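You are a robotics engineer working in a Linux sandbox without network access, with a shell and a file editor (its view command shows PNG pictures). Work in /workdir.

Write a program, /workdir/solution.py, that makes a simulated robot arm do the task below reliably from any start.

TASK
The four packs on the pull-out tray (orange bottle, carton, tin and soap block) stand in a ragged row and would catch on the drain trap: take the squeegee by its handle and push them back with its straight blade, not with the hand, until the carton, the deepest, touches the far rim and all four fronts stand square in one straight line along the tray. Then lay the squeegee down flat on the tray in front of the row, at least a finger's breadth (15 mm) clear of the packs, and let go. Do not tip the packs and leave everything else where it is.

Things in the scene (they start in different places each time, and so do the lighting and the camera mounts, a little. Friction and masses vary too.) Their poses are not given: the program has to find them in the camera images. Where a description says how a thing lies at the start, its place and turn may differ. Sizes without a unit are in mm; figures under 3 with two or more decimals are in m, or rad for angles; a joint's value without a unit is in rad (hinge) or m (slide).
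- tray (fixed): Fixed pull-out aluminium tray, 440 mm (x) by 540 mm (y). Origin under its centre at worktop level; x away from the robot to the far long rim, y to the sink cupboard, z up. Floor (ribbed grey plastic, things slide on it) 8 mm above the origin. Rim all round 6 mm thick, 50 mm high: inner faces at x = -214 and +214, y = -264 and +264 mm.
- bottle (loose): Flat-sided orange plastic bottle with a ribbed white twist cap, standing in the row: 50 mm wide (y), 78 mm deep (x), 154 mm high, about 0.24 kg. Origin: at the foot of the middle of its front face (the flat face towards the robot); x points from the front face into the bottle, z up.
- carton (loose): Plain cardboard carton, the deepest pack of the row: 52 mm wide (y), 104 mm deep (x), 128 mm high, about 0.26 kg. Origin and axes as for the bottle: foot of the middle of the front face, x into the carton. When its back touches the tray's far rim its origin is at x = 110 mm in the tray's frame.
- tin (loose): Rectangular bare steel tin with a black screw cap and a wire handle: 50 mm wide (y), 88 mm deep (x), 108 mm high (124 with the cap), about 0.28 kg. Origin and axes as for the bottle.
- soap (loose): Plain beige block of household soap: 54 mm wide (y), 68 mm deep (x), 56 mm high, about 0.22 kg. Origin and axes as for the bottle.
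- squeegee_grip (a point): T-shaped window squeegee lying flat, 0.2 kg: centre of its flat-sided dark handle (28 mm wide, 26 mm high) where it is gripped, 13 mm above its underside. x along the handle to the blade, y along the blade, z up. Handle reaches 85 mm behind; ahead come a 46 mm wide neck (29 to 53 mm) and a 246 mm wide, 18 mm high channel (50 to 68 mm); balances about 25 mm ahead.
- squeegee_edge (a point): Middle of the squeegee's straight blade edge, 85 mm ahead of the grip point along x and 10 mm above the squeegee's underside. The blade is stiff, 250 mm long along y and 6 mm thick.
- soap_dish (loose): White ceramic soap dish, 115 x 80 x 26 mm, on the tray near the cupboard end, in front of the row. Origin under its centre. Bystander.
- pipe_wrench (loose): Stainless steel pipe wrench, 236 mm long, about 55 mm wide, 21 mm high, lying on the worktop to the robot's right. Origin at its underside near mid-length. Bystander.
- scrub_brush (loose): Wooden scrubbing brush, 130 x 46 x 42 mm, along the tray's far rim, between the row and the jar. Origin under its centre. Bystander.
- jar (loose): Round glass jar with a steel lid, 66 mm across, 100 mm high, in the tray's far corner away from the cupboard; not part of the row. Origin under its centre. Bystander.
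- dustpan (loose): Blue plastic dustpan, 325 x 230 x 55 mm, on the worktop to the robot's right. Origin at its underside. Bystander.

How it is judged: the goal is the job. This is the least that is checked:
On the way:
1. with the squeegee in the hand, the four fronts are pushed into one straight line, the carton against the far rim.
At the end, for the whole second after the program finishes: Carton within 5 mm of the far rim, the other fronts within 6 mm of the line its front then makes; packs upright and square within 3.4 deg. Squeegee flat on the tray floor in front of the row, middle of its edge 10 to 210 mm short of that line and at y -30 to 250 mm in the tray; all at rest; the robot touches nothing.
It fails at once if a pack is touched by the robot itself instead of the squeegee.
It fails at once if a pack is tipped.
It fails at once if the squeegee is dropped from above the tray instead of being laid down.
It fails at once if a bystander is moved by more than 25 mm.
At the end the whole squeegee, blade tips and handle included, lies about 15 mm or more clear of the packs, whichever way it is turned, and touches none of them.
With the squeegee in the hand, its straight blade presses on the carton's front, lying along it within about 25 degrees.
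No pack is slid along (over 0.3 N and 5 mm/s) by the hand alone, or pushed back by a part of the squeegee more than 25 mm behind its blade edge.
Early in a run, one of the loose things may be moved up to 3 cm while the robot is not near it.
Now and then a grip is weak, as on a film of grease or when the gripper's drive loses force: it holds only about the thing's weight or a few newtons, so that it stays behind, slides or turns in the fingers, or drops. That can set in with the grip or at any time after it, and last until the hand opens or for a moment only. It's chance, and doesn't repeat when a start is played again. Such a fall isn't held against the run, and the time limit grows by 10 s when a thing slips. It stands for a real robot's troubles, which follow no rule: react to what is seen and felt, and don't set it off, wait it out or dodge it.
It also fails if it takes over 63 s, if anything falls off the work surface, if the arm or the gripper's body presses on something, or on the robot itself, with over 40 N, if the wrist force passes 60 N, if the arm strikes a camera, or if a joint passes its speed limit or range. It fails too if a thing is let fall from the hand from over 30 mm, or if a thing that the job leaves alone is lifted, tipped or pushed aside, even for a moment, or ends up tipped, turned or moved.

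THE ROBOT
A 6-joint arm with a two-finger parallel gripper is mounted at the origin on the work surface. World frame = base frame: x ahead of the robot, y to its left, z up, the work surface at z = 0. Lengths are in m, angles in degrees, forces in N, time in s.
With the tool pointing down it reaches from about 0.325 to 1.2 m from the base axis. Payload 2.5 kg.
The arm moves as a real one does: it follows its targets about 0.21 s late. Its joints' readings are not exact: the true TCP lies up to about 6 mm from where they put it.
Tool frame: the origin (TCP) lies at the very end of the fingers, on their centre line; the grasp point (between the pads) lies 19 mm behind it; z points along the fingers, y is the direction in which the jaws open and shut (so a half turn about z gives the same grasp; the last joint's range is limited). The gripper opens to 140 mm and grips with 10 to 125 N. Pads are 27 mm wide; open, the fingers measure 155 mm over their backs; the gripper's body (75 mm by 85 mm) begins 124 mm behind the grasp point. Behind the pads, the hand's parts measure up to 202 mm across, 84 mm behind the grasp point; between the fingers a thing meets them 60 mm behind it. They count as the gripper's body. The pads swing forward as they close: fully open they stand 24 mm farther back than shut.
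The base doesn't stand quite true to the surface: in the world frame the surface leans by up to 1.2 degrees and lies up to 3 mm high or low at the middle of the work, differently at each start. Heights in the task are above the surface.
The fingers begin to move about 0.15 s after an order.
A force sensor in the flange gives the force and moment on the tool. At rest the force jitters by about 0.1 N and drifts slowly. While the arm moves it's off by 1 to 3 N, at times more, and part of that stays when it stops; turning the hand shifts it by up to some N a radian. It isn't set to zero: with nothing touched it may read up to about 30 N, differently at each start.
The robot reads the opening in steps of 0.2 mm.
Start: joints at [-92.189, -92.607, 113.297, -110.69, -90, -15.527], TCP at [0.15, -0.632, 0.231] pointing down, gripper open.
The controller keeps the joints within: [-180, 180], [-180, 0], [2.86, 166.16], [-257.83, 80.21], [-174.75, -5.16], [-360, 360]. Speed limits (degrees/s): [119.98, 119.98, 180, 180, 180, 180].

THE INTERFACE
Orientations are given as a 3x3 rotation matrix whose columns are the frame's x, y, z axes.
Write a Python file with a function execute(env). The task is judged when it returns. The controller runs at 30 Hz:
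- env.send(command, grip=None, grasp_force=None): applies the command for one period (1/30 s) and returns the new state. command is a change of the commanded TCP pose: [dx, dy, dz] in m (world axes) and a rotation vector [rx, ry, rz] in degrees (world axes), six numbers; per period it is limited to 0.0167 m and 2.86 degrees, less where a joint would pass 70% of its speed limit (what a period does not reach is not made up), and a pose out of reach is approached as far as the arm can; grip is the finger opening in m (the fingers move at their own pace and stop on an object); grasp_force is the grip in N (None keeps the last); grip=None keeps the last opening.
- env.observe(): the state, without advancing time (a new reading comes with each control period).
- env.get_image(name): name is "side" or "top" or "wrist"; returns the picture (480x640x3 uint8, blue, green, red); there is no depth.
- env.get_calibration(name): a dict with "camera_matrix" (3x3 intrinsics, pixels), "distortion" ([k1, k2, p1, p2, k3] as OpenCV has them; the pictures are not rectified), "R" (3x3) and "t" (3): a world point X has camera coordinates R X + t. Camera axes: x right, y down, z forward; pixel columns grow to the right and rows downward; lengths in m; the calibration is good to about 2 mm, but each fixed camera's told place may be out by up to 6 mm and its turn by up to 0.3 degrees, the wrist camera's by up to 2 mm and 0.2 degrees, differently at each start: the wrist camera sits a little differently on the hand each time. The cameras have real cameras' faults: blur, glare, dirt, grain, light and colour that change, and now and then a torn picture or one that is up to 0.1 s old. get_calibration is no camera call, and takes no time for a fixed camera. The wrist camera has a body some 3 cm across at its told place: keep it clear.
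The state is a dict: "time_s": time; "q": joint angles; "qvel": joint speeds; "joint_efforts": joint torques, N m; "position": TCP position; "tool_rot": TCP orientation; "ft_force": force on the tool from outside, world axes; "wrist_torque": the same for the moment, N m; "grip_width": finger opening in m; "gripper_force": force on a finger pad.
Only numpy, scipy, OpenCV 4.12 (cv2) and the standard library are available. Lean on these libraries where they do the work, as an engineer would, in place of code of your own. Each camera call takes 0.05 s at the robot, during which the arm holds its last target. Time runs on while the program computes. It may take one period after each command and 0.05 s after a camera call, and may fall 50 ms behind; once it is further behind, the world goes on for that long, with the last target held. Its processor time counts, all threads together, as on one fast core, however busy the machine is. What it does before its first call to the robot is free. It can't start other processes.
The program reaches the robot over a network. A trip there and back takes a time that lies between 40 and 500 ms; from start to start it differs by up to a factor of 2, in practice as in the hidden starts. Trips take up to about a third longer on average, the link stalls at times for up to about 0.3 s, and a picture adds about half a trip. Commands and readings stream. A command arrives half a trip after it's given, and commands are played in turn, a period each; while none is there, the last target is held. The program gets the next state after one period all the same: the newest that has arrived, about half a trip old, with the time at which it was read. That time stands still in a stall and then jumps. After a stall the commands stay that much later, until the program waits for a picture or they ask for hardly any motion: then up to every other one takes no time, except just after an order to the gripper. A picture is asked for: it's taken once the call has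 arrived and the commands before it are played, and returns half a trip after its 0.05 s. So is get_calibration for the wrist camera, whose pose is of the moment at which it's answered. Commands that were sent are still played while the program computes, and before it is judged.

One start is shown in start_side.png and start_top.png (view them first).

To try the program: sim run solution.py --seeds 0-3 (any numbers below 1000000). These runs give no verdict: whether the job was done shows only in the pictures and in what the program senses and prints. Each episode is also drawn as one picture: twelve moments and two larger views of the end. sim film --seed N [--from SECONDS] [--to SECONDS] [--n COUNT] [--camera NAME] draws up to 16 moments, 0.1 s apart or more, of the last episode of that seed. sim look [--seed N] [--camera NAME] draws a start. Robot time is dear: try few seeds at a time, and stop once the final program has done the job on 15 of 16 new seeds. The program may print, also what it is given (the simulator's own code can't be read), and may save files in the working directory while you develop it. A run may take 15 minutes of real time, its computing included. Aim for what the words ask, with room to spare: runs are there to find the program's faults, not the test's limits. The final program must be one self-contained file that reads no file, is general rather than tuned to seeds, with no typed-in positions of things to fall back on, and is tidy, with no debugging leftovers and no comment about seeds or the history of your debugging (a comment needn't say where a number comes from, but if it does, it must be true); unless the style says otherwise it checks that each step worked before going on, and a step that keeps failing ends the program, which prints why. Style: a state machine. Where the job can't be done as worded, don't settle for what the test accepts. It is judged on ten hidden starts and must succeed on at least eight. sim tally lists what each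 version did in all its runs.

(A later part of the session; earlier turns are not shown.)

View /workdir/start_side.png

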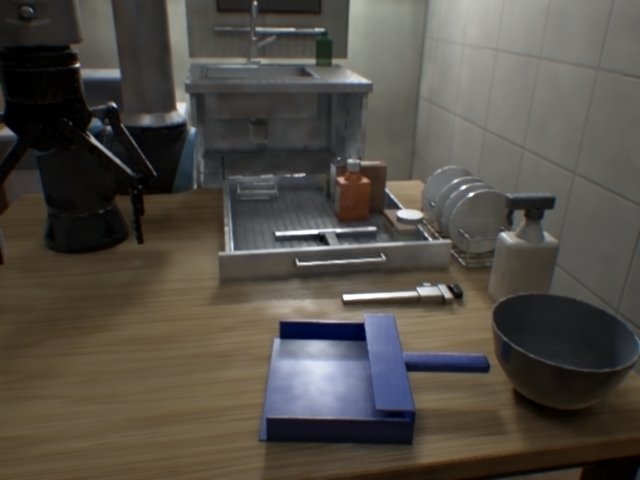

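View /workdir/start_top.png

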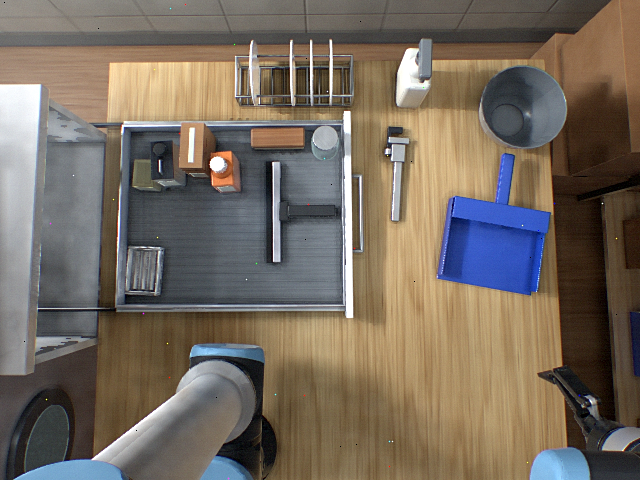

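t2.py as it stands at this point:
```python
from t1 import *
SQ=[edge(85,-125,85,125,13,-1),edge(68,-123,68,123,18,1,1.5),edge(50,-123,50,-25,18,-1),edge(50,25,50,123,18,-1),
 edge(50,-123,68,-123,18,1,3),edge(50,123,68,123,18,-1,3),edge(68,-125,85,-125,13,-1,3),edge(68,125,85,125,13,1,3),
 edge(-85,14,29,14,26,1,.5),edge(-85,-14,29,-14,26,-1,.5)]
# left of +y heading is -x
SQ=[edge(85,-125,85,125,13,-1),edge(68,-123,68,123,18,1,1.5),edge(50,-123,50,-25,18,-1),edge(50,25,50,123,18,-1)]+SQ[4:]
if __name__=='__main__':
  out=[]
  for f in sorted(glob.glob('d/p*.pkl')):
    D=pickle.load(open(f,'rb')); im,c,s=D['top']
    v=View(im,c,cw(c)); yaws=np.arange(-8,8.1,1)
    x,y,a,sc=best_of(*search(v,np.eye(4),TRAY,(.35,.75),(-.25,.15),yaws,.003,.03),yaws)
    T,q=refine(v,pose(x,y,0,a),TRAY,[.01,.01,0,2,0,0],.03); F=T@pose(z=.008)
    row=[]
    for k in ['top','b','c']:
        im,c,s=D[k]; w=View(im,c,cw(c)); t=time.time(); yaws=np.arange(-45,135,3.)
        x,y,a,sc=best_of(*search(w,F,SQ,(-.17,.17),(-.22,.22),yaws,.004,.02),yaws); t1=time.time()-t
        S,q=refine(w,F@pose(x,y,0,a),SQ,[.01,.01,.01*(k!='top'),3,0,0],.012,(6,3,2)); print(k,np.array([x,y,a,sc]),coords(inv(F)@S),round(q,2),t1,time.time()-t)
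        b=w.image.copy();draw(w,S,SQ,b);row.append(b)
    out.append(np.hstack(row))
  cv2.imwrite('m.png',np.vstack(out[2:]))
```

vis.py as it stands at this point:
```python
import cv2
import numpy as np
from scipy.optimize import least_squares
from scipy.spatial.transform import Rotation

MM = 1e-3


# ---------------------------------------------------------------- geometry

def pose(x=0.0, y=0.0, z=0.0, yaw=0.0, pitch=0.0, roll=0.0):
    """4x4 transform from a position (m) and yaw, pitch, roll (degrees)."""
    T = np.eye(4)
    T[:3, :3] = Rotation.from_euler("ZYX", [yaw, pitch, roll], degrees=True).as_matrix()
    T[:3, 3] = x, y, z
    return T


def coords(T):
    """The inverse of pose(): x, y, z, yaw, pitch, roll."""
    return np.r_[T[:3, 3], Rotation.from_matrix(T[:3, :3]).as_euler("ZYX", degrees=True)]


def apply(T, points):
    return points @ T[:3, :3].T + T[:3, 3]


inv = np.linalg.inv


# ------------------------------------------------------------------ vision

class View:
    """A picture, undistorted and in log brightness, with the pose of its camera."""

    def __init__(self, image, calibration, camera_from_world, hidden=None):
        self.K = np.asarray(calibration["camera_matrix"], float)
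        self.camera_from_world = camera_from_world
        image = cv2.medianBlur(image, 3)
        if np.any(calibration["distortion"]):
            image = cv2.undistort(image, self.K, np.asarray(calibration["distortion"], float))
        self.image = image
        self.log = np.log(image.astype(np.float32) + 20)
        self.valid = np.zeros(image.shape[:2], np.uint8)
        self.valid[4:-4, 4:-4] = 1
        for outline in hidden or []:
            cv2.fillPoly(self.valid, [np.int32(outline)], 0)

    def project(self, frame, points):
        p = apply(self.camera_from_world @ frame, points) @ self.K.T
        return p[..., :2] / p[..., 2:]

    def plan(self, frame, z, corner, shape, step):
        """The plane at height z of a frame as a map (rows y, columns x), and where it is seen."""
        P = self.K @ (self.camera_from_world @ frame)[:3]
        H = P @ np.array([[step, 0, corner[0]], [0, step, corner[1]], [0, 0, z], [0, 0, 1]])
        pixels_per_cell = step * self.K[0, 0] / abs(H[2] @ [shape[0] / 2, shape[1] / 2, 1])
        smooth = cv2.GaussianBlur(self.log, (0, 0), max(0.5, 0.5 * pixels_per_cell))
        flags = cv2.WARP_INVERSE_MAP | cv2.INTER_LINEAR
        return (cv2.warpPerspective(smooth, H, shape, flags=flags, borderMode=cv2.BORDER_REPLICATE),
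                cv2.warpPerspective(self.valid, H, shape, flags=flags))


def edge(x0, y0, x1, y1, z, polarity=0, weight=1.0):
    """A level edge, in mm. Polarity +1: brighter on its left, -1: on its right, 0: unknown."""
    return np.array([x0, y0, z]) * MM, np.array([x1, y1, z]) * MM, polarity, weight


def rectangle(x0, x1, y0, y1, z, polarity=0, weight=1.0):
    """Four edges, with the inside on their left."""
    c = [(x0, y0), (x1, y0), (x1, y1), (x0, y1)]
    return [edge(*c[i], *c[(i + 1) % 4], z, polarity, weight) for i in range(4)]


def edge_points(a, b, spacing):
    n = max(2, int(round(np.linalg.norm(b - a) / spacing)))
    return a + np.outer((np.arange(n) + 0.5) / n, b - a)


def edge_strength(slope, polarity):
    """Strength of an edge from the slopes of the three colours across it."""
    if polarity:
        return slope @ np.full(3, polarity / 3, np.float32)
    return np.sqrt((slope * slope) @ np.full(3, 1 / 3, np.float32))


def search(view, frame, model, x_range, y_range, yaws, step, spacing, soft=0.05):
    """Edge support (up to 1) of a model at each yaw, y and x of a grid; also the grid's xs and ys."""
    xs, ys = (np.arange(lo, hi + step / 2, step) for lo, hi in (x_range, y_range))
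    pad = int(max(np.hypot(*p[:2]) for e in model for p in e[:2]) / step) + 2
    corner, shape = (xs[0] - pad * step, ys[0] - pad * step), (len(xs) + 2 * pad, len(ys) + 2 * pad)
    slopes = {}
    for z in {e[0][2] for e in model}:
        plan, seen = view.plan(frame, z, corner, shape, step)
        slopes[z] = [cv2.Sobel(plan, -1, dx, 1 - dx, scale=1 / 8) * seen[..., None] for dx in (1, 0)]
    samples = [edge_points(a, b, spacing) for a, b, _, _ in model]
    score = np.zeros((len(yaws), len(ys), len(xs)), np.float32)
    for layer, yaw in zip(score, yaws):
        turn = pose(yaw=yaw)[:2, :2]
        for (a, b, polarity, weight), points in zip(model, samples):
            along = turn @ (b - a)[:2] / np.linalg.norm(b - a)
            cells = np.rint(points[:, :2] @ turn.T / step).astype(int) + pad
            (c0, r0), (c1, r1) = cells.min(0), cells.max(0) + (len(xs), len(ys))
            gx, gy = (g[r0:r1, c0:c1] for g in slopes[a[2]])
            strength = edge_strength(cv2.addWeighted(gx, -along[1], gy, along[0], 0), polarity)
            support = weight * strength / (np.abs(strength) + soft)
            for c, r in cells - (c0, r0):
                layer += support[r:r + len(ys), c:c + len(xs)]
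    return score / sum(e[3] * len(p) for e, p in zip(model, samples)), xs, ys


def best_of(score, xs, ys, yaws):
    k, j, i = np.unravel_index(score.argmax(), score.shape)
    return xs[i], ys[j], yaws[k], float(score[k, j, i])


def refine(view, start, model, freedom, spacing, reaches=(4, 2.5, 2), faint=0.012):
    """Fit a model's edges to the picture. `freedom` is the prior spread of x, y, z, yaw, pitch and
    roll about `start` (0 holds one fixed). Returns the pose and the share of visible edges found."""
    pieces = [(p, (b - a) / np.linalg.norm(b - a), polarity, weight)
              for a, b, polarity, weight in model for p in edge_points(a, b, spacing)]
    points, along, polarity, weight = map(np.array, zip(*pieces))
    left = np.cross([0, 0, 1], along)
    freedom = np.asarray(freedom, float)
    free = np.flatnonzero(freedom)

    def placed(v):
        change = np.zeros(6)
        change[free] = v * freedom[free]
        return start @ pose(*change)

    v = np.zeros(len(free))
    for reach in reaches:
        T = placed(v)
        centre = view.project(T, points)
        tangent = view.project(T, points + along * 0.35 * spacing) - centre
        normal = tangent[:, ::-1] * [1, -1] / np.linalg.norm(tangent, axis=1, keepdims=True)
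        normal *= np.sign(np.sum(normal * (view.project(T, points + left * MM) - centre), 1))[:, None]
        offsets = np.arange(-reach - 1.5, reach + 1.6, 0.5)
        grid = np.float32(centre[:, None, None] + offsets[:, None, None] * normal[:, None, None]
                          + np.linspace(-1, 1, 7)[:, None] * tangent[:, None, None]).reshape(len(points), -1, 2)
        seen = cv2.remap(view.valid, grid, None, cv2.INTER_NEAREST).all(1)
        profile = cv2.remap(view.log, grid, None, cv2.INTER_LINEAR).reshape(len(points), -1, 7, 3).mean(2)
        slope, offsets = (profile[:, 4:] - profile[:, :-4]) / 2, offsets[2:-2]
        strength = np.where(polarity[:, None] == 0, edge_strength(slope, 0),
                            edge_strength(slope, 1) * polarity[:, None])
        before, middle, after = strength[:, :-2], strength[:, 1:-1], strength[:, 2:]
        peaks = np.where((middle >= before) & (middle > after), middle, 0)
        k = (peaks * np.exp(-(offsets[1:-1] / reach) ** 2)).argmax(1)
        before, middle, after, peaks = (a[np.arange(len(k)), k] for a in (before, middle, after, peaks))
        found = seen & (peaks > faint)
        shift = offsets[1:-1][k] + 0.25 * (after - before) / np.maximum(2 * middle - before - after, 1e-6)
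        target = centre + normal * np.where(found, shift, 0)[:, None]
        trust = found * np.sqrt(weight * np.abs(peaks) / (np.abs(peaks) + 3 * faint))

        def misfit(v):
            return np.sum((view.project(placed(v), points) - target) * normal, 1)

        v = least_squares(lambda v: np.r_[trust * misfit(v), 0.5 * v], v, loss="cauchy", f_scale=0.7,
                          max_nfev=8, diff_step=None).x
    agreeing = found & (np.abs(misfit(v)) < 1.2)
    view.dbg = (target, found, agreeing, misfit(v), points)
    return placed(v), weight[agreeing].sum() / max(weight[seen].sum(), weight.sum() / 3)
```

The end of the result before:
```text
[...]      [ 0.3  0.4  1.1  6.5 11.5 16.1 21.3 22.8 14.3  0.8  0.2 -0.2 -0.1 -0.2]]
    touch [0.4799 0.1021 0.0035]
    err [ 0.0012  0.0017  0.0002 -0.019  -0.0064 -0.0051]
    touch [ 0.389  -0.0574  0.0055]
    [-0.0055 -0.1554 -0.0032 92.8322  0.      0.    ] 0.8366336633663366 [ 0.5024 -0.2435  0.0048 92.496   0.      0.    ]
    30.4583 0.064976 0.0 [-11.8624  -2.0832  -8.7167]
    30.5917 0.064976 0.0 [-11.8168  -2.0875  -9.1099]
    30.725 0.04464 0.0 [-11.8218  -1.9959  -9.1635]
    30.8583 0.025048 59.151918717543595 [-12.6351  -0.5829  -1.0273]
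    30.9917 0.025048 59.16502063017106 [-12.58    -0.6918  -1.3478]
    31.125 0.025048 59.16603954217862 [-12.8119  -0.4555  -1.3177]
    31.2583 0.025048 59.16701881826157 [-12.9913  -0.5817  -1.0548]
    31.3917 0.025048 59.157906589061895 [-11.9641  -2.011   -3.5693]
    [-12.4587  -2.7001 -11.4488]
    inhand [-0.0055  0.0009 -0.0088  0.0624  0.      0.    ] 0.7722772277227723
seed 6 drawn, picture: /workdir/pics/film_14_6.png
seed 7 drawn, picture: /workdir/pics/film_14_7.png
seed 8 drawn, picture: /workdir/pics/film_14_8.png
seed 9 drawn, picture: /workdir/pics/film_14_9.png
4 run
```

```bash
cd /workdir; python3 -c "
import cv2,numpy as np,pickle,glob
rows=[];r2=[]
for f in sorted(glob.glob('d/q*.pkl')):
    D=pickle.load(open(f,'rb')); rows.append(np.hstack([D[k][0] for k in ['s','s0','top2']])); r2.append(np.hstack([D[k][0] for k in ['h','g0','g2']]));print(f,D['touch'])
cv2.imwrite('m.png',np.vstack(rows));cv2.imwrite('m2.png',np.vstack(r2[:3]))"
```

View /workdir/m.png

View /workdir/m2.png

```text
d/q18681.pkl [array([0.47992628, 0.10207426, 0.0035027 ]), array([ 0.38898619, -0.05741895,  0.00551614])]
d/q20025.pkl [array([0.47596979, 0.10167355, 0.01145349]), array([ 0.38628348, -0.05851599,  0.00769447])]
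d/q21799.pkl [array([0.41627847, 0.21938848, 0.01110962]), array([0.32685805, 0.05903744, 0.01120949])]
d/q22875.pkl [array([0.45352941, 0.19751693, 0.0053364 ]), array([0.36306579, 0.03775234, 0.00570522])]
```

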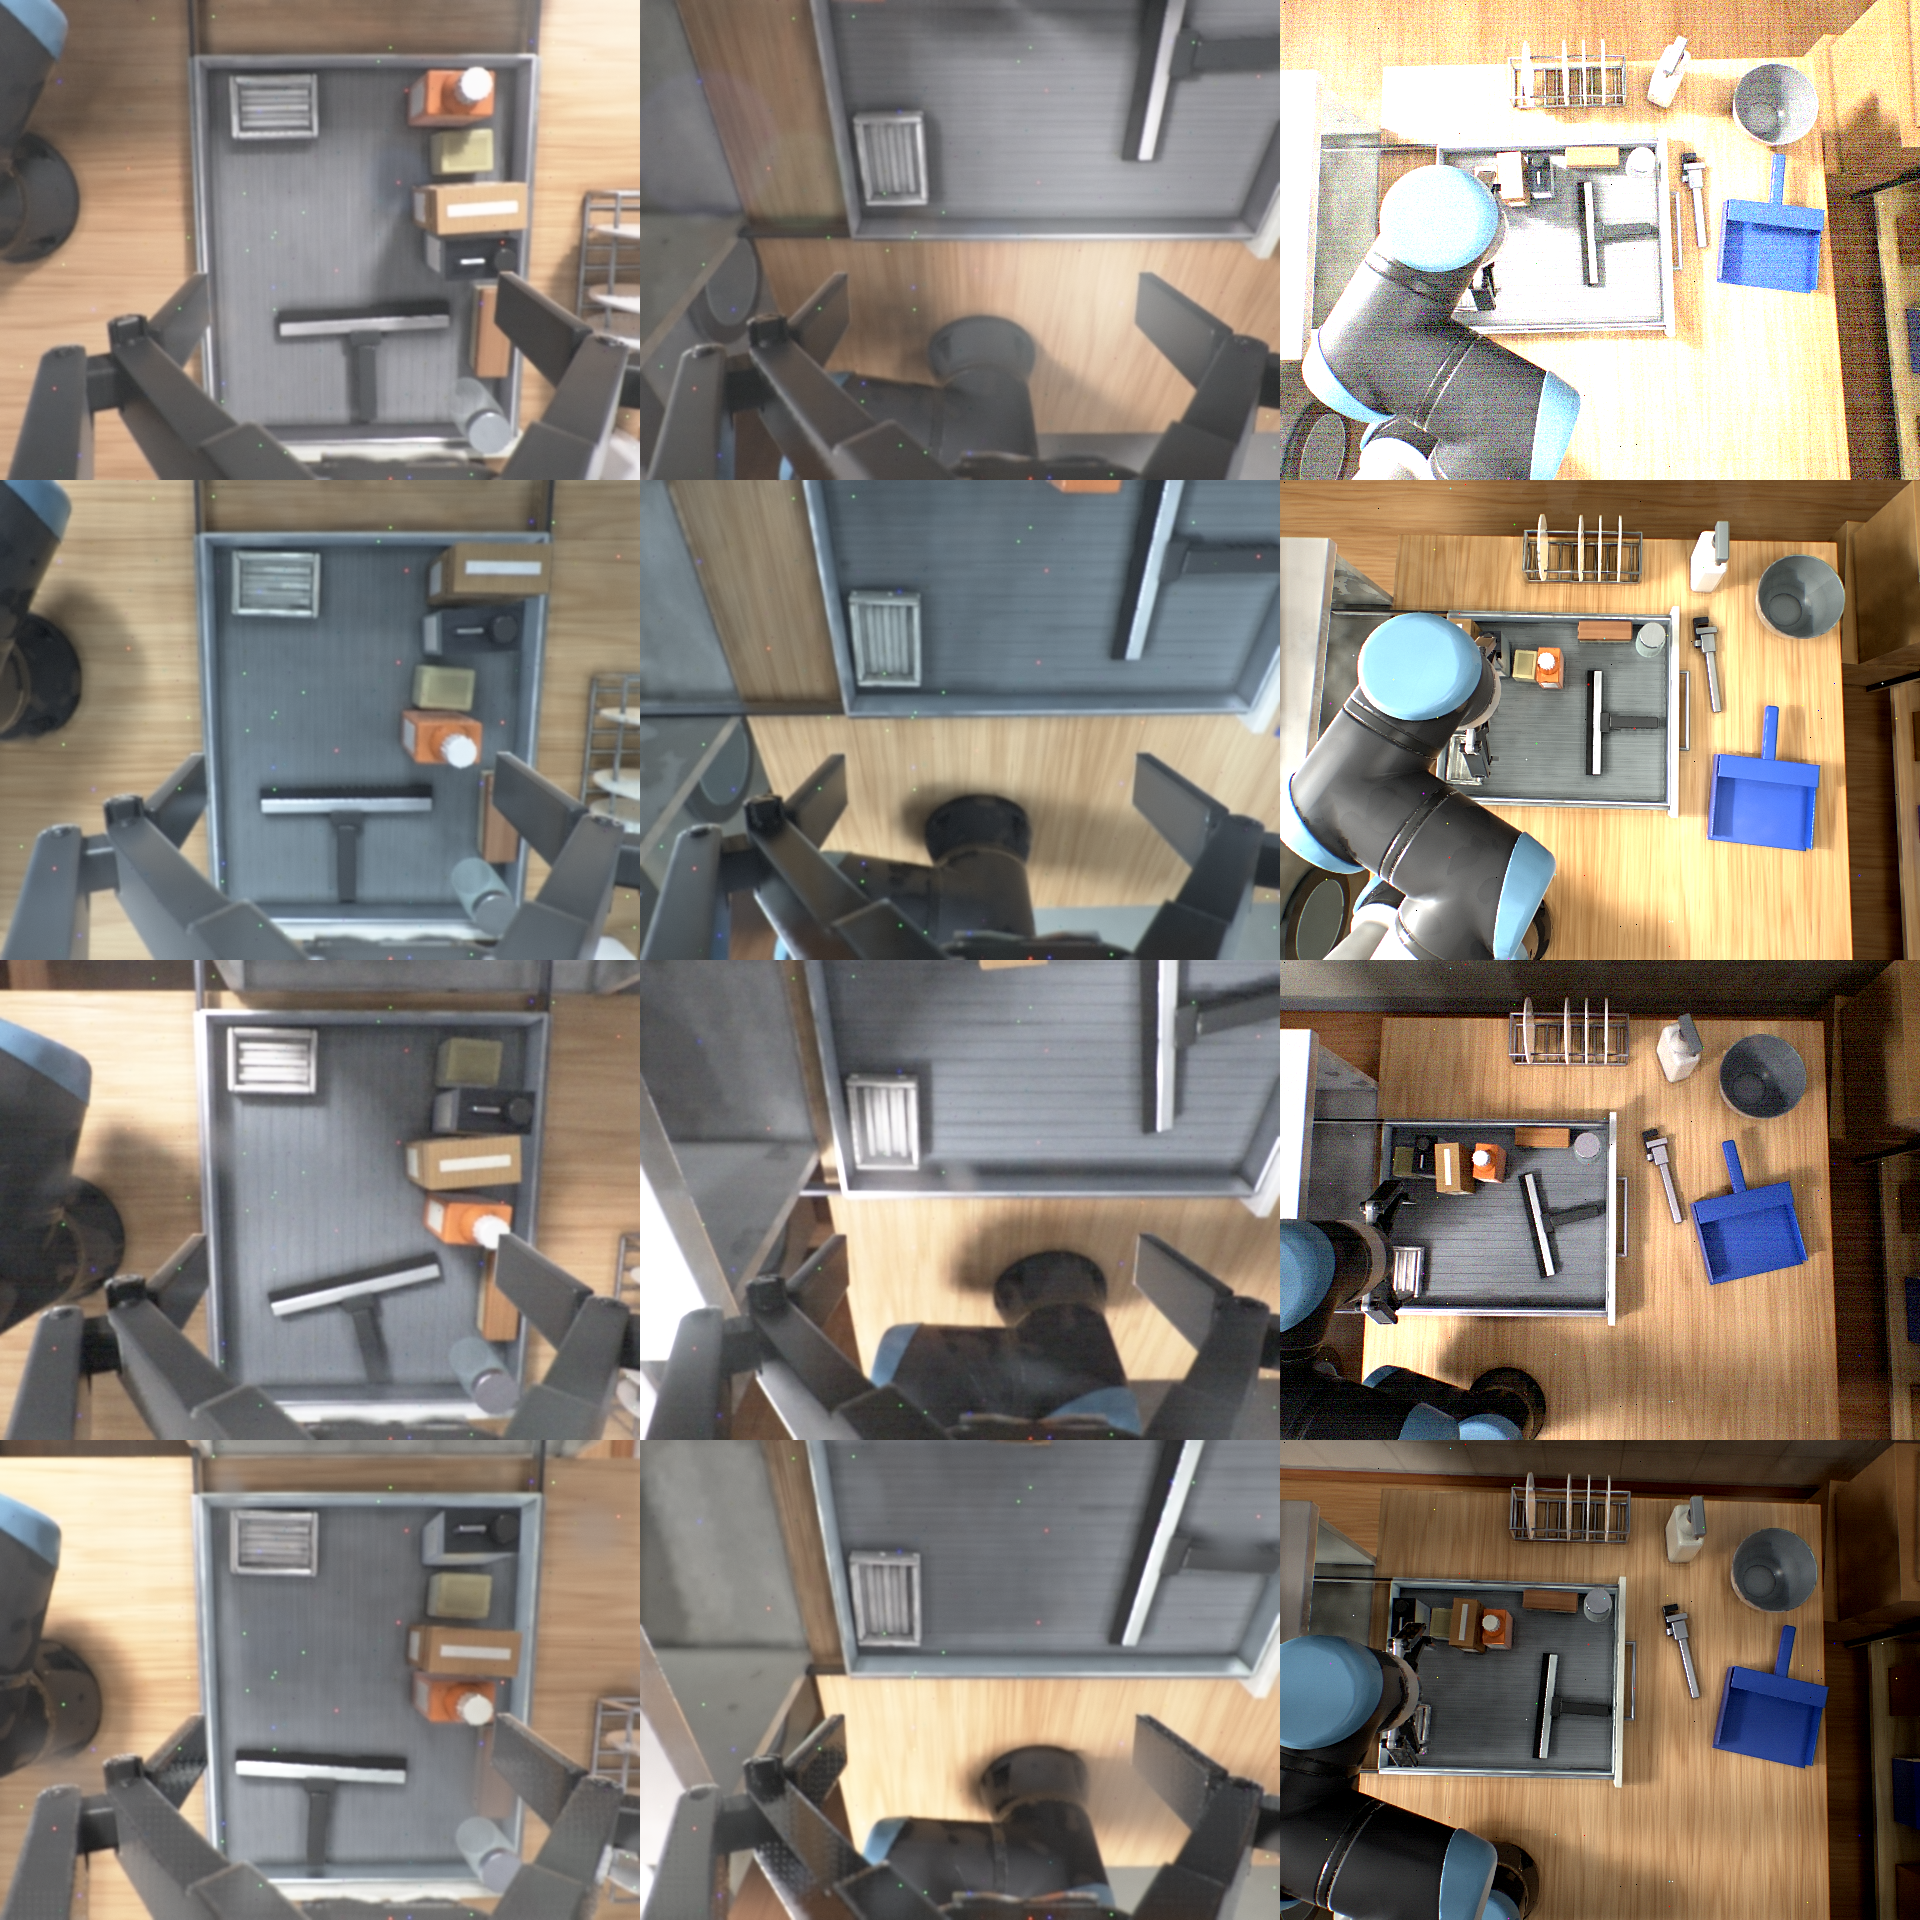

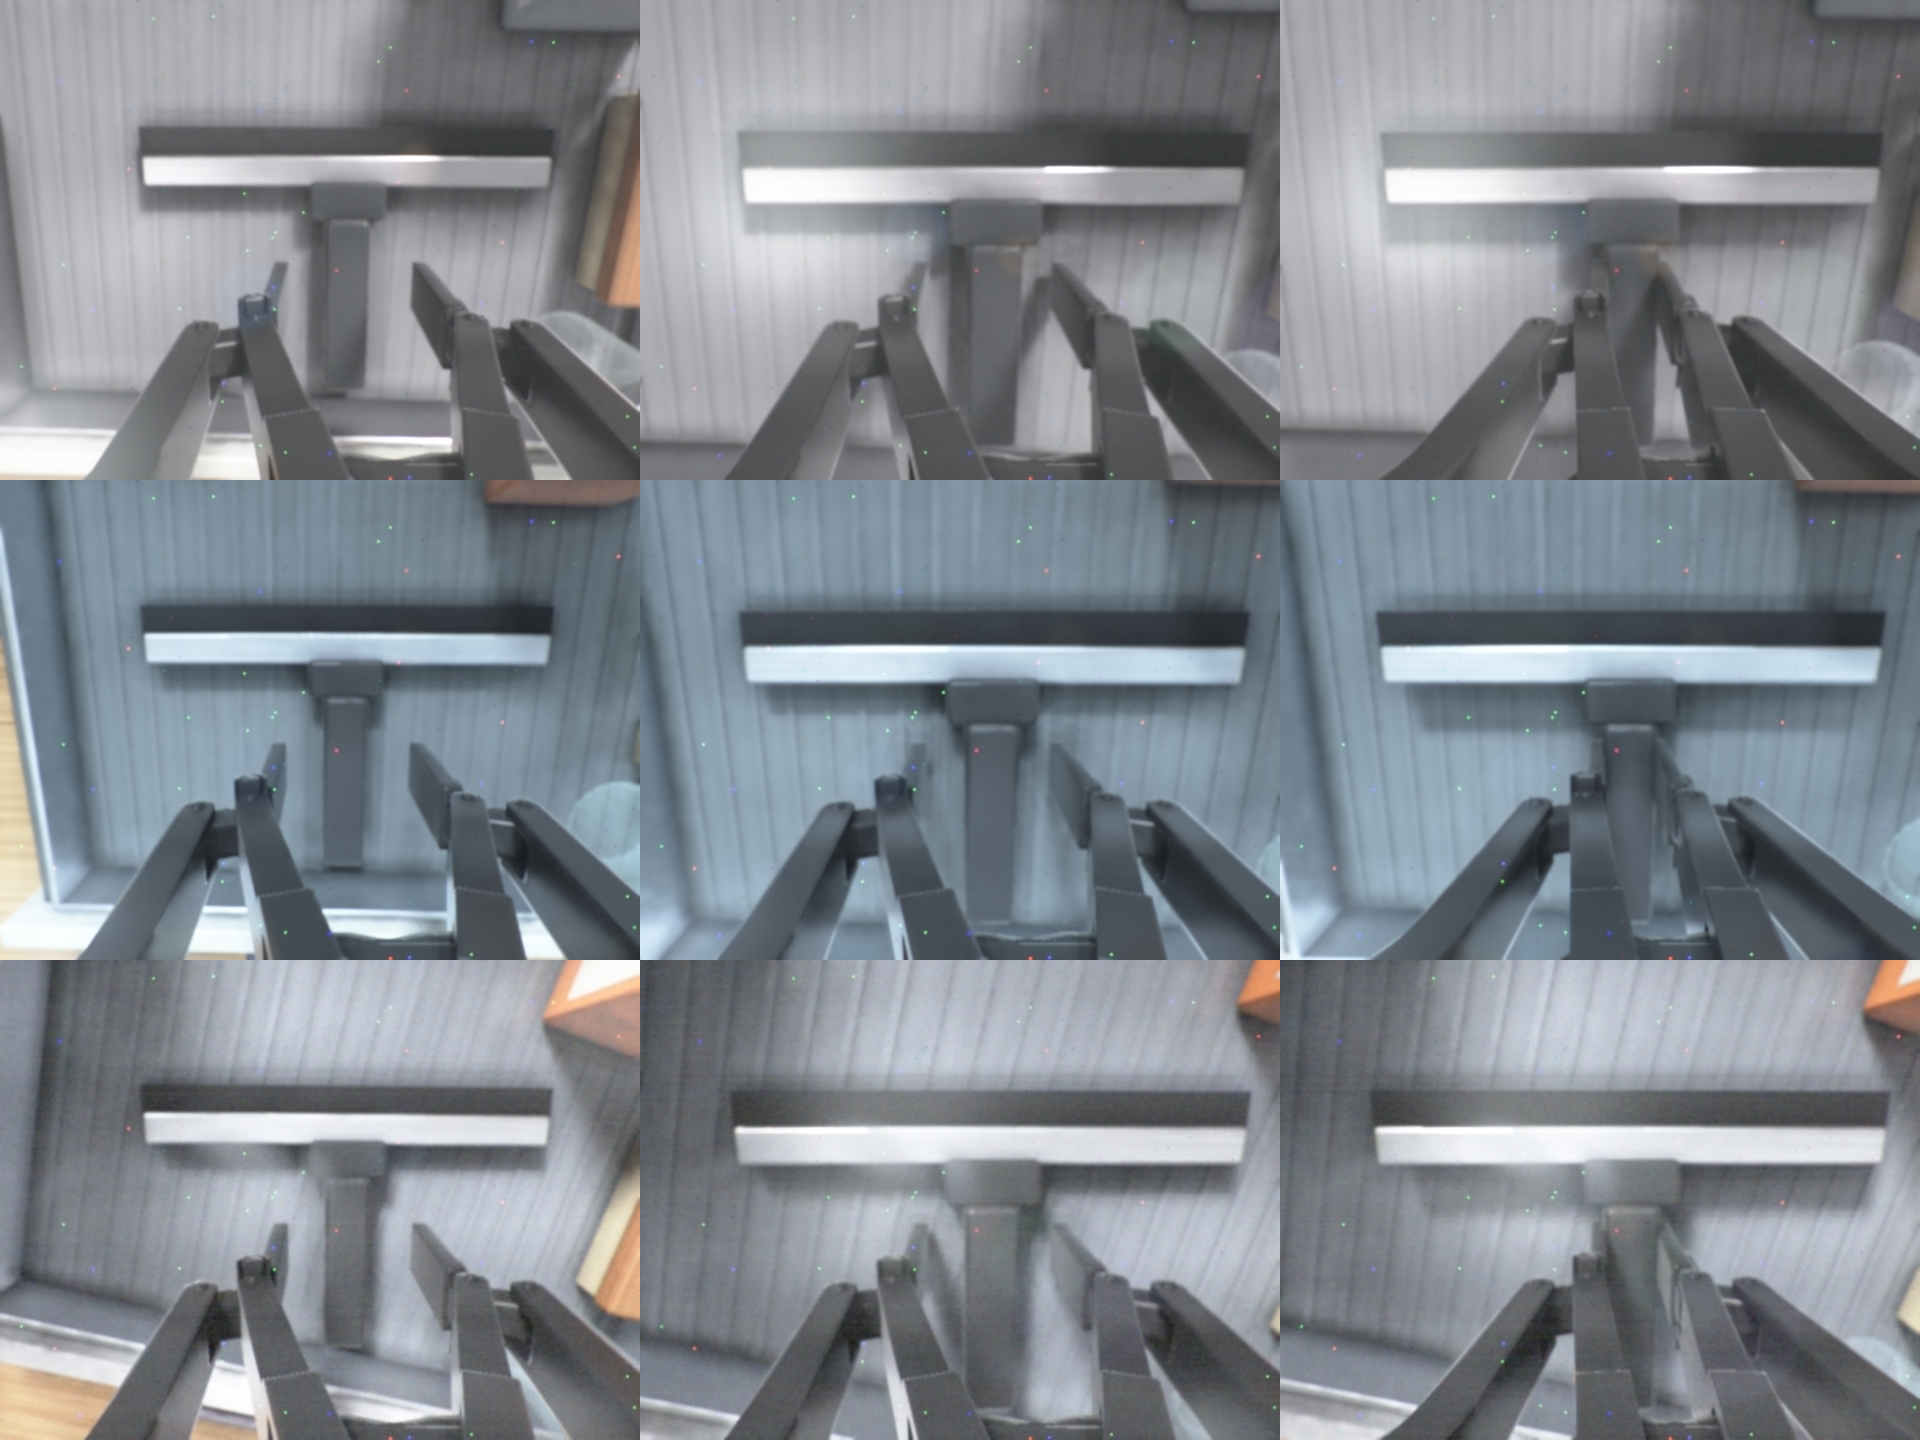

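```bash
cd /workdir; python3 - <<'E'
s=open('vis.py').read()
s=s.replace("profile = cv2.remap(view.log, grid, None, cv2.INTER_LINEAR).reshape(len(points), -1, 7, 3).mean(2)\n        slope, offsets = (profile[:, 4:] - profile[:, :-4]) / 2, offsets[2:-2]",
"profile = cv2.remap(view.image, grid, None, cv2.INTER_LINEAR).reshape(len(points), -1, 7, 3).mean(2)\n        profile /= profile.mean((1, 2), keepdims=True)\n        slope, offsets = (profile[:, 4:] - profile[:, :-4]) / 2, offsets[2:-2]")
s=s.replace("""        self.image = image
        self.log = np.log(image.astype(np.float32) + 20)""","""        self.image = image.astype(np.float32) + 20
        self.log = np.log(self.image)
        self.raw = image""")
open('vis.py','w').write(s)
E
cat > t3.py <<'E'
from t2 import *
HAND=[[(0,345),(100,340),(105,308),(145,308),(188,265),(215,265),(215,335),(195,375),(245,415),(315,448),(470,448),(520,415),(540,385),(482,325),(485,265),(515,265),(590,330),(640,335),(640,480),(0,480)]]
TR=rectangle(-214,214,-264,264,50,0)+rectangle(-220,220,-270,270,50)[1:]+rectangle(-214,214,-264,264,8,0,.5)
if __name__=='__main__':
  out=[]
  for f in sorted(glob.glob('d/q*.pkl')):
    D=pickle.load(open(f,'rb')); im,c,s=D['top']
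    v=View(im,c,cw(c)); yaws=np.arange(-8,8.1,1)
    x,y,a,sc=best_of(*search(v,np.eye(4),TRAY,(.35,.75),(-.25,.15),yaws,.003,.03),yaws)
    T,q=refine(v,pose(x,y,0,a),TRAY,[.01,.01,0,2,0,0],.03)
    im,c,s=D['s']; w=View(im,c,cw(c),HAND);yaws=np.arange(-1.5,1.6,.5)
    x,y,a,sc=best_of(*search(w,T,TR,(-.02,.02),(-.02,.02),yaws,.0015,.03),yaws)
    T2,q=refine(w,T@pose(x,y,0,a),TR,[.01,.01,.005,1,1,1],.02,(3,3,2,2)); print(coords(T),coords(T2),q,sc,apply(inv(T2),np.array(D['touch']))[:,2])
    b=cv2.resize(w.raw,None,fx=5,fy=5,interpolation=cv2.INTER_CUBIC);b0=b.copy();draw(w,T2,TR,b,5)
    b=cv2.addWeighted(b,.4,b0,.6,0)
    cr=lambda p:(lambda u:b[u[1]-160:u[1]+160,u[0]-240:u[0]+240])(np.int32(np.clip(w.project(T2,np.array(p))*5,240,[2900,2230])))
    out.append(np.hstack([cr([-.2,.25,.04]),cr([.2,.25,.04]),cr([-.2,.05,.04]),cr([-.05,-.26,.04])]))
  cv2.imwrite('m.png',np.vstack(out))
E
python3 t3.py
```

View /workdir/m.png

```text
[ 0.5087 -0.0882  0.     -0.3114  0.      0.    ] [ 0.4998 -0.0862  0.0019  0.0819  0.1291 -0.0611] 0.8561151079136691 0.3801378607749939 [0.0018 0.0034]
[ 0.5062 -0.0883  0.      0.1327  0.      0.    ] [ 0.5035 -0.0832 -0.0017  0.2148 -0.638   1.3456] 0.8439490445859873 0.4000071585178375 [0.0091 0.0101]
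[0.4469 0.0292 0.     0.2385 0.     0.    ] [0.4445 0.0355 0.0008 0.2249 1.0343 0.5815] 0.8444444444444444 0.40326112508773804 [0.008  0.0081]
[ 0.4828  0.0074  0.     -0.1327  0.      0.    ] [0.4783 0.0104 0.0045 0.1015 1.1549 0.0894] 0.7978723404255319 0.36873966455459595 [ 0.0001 -0.0011]
```

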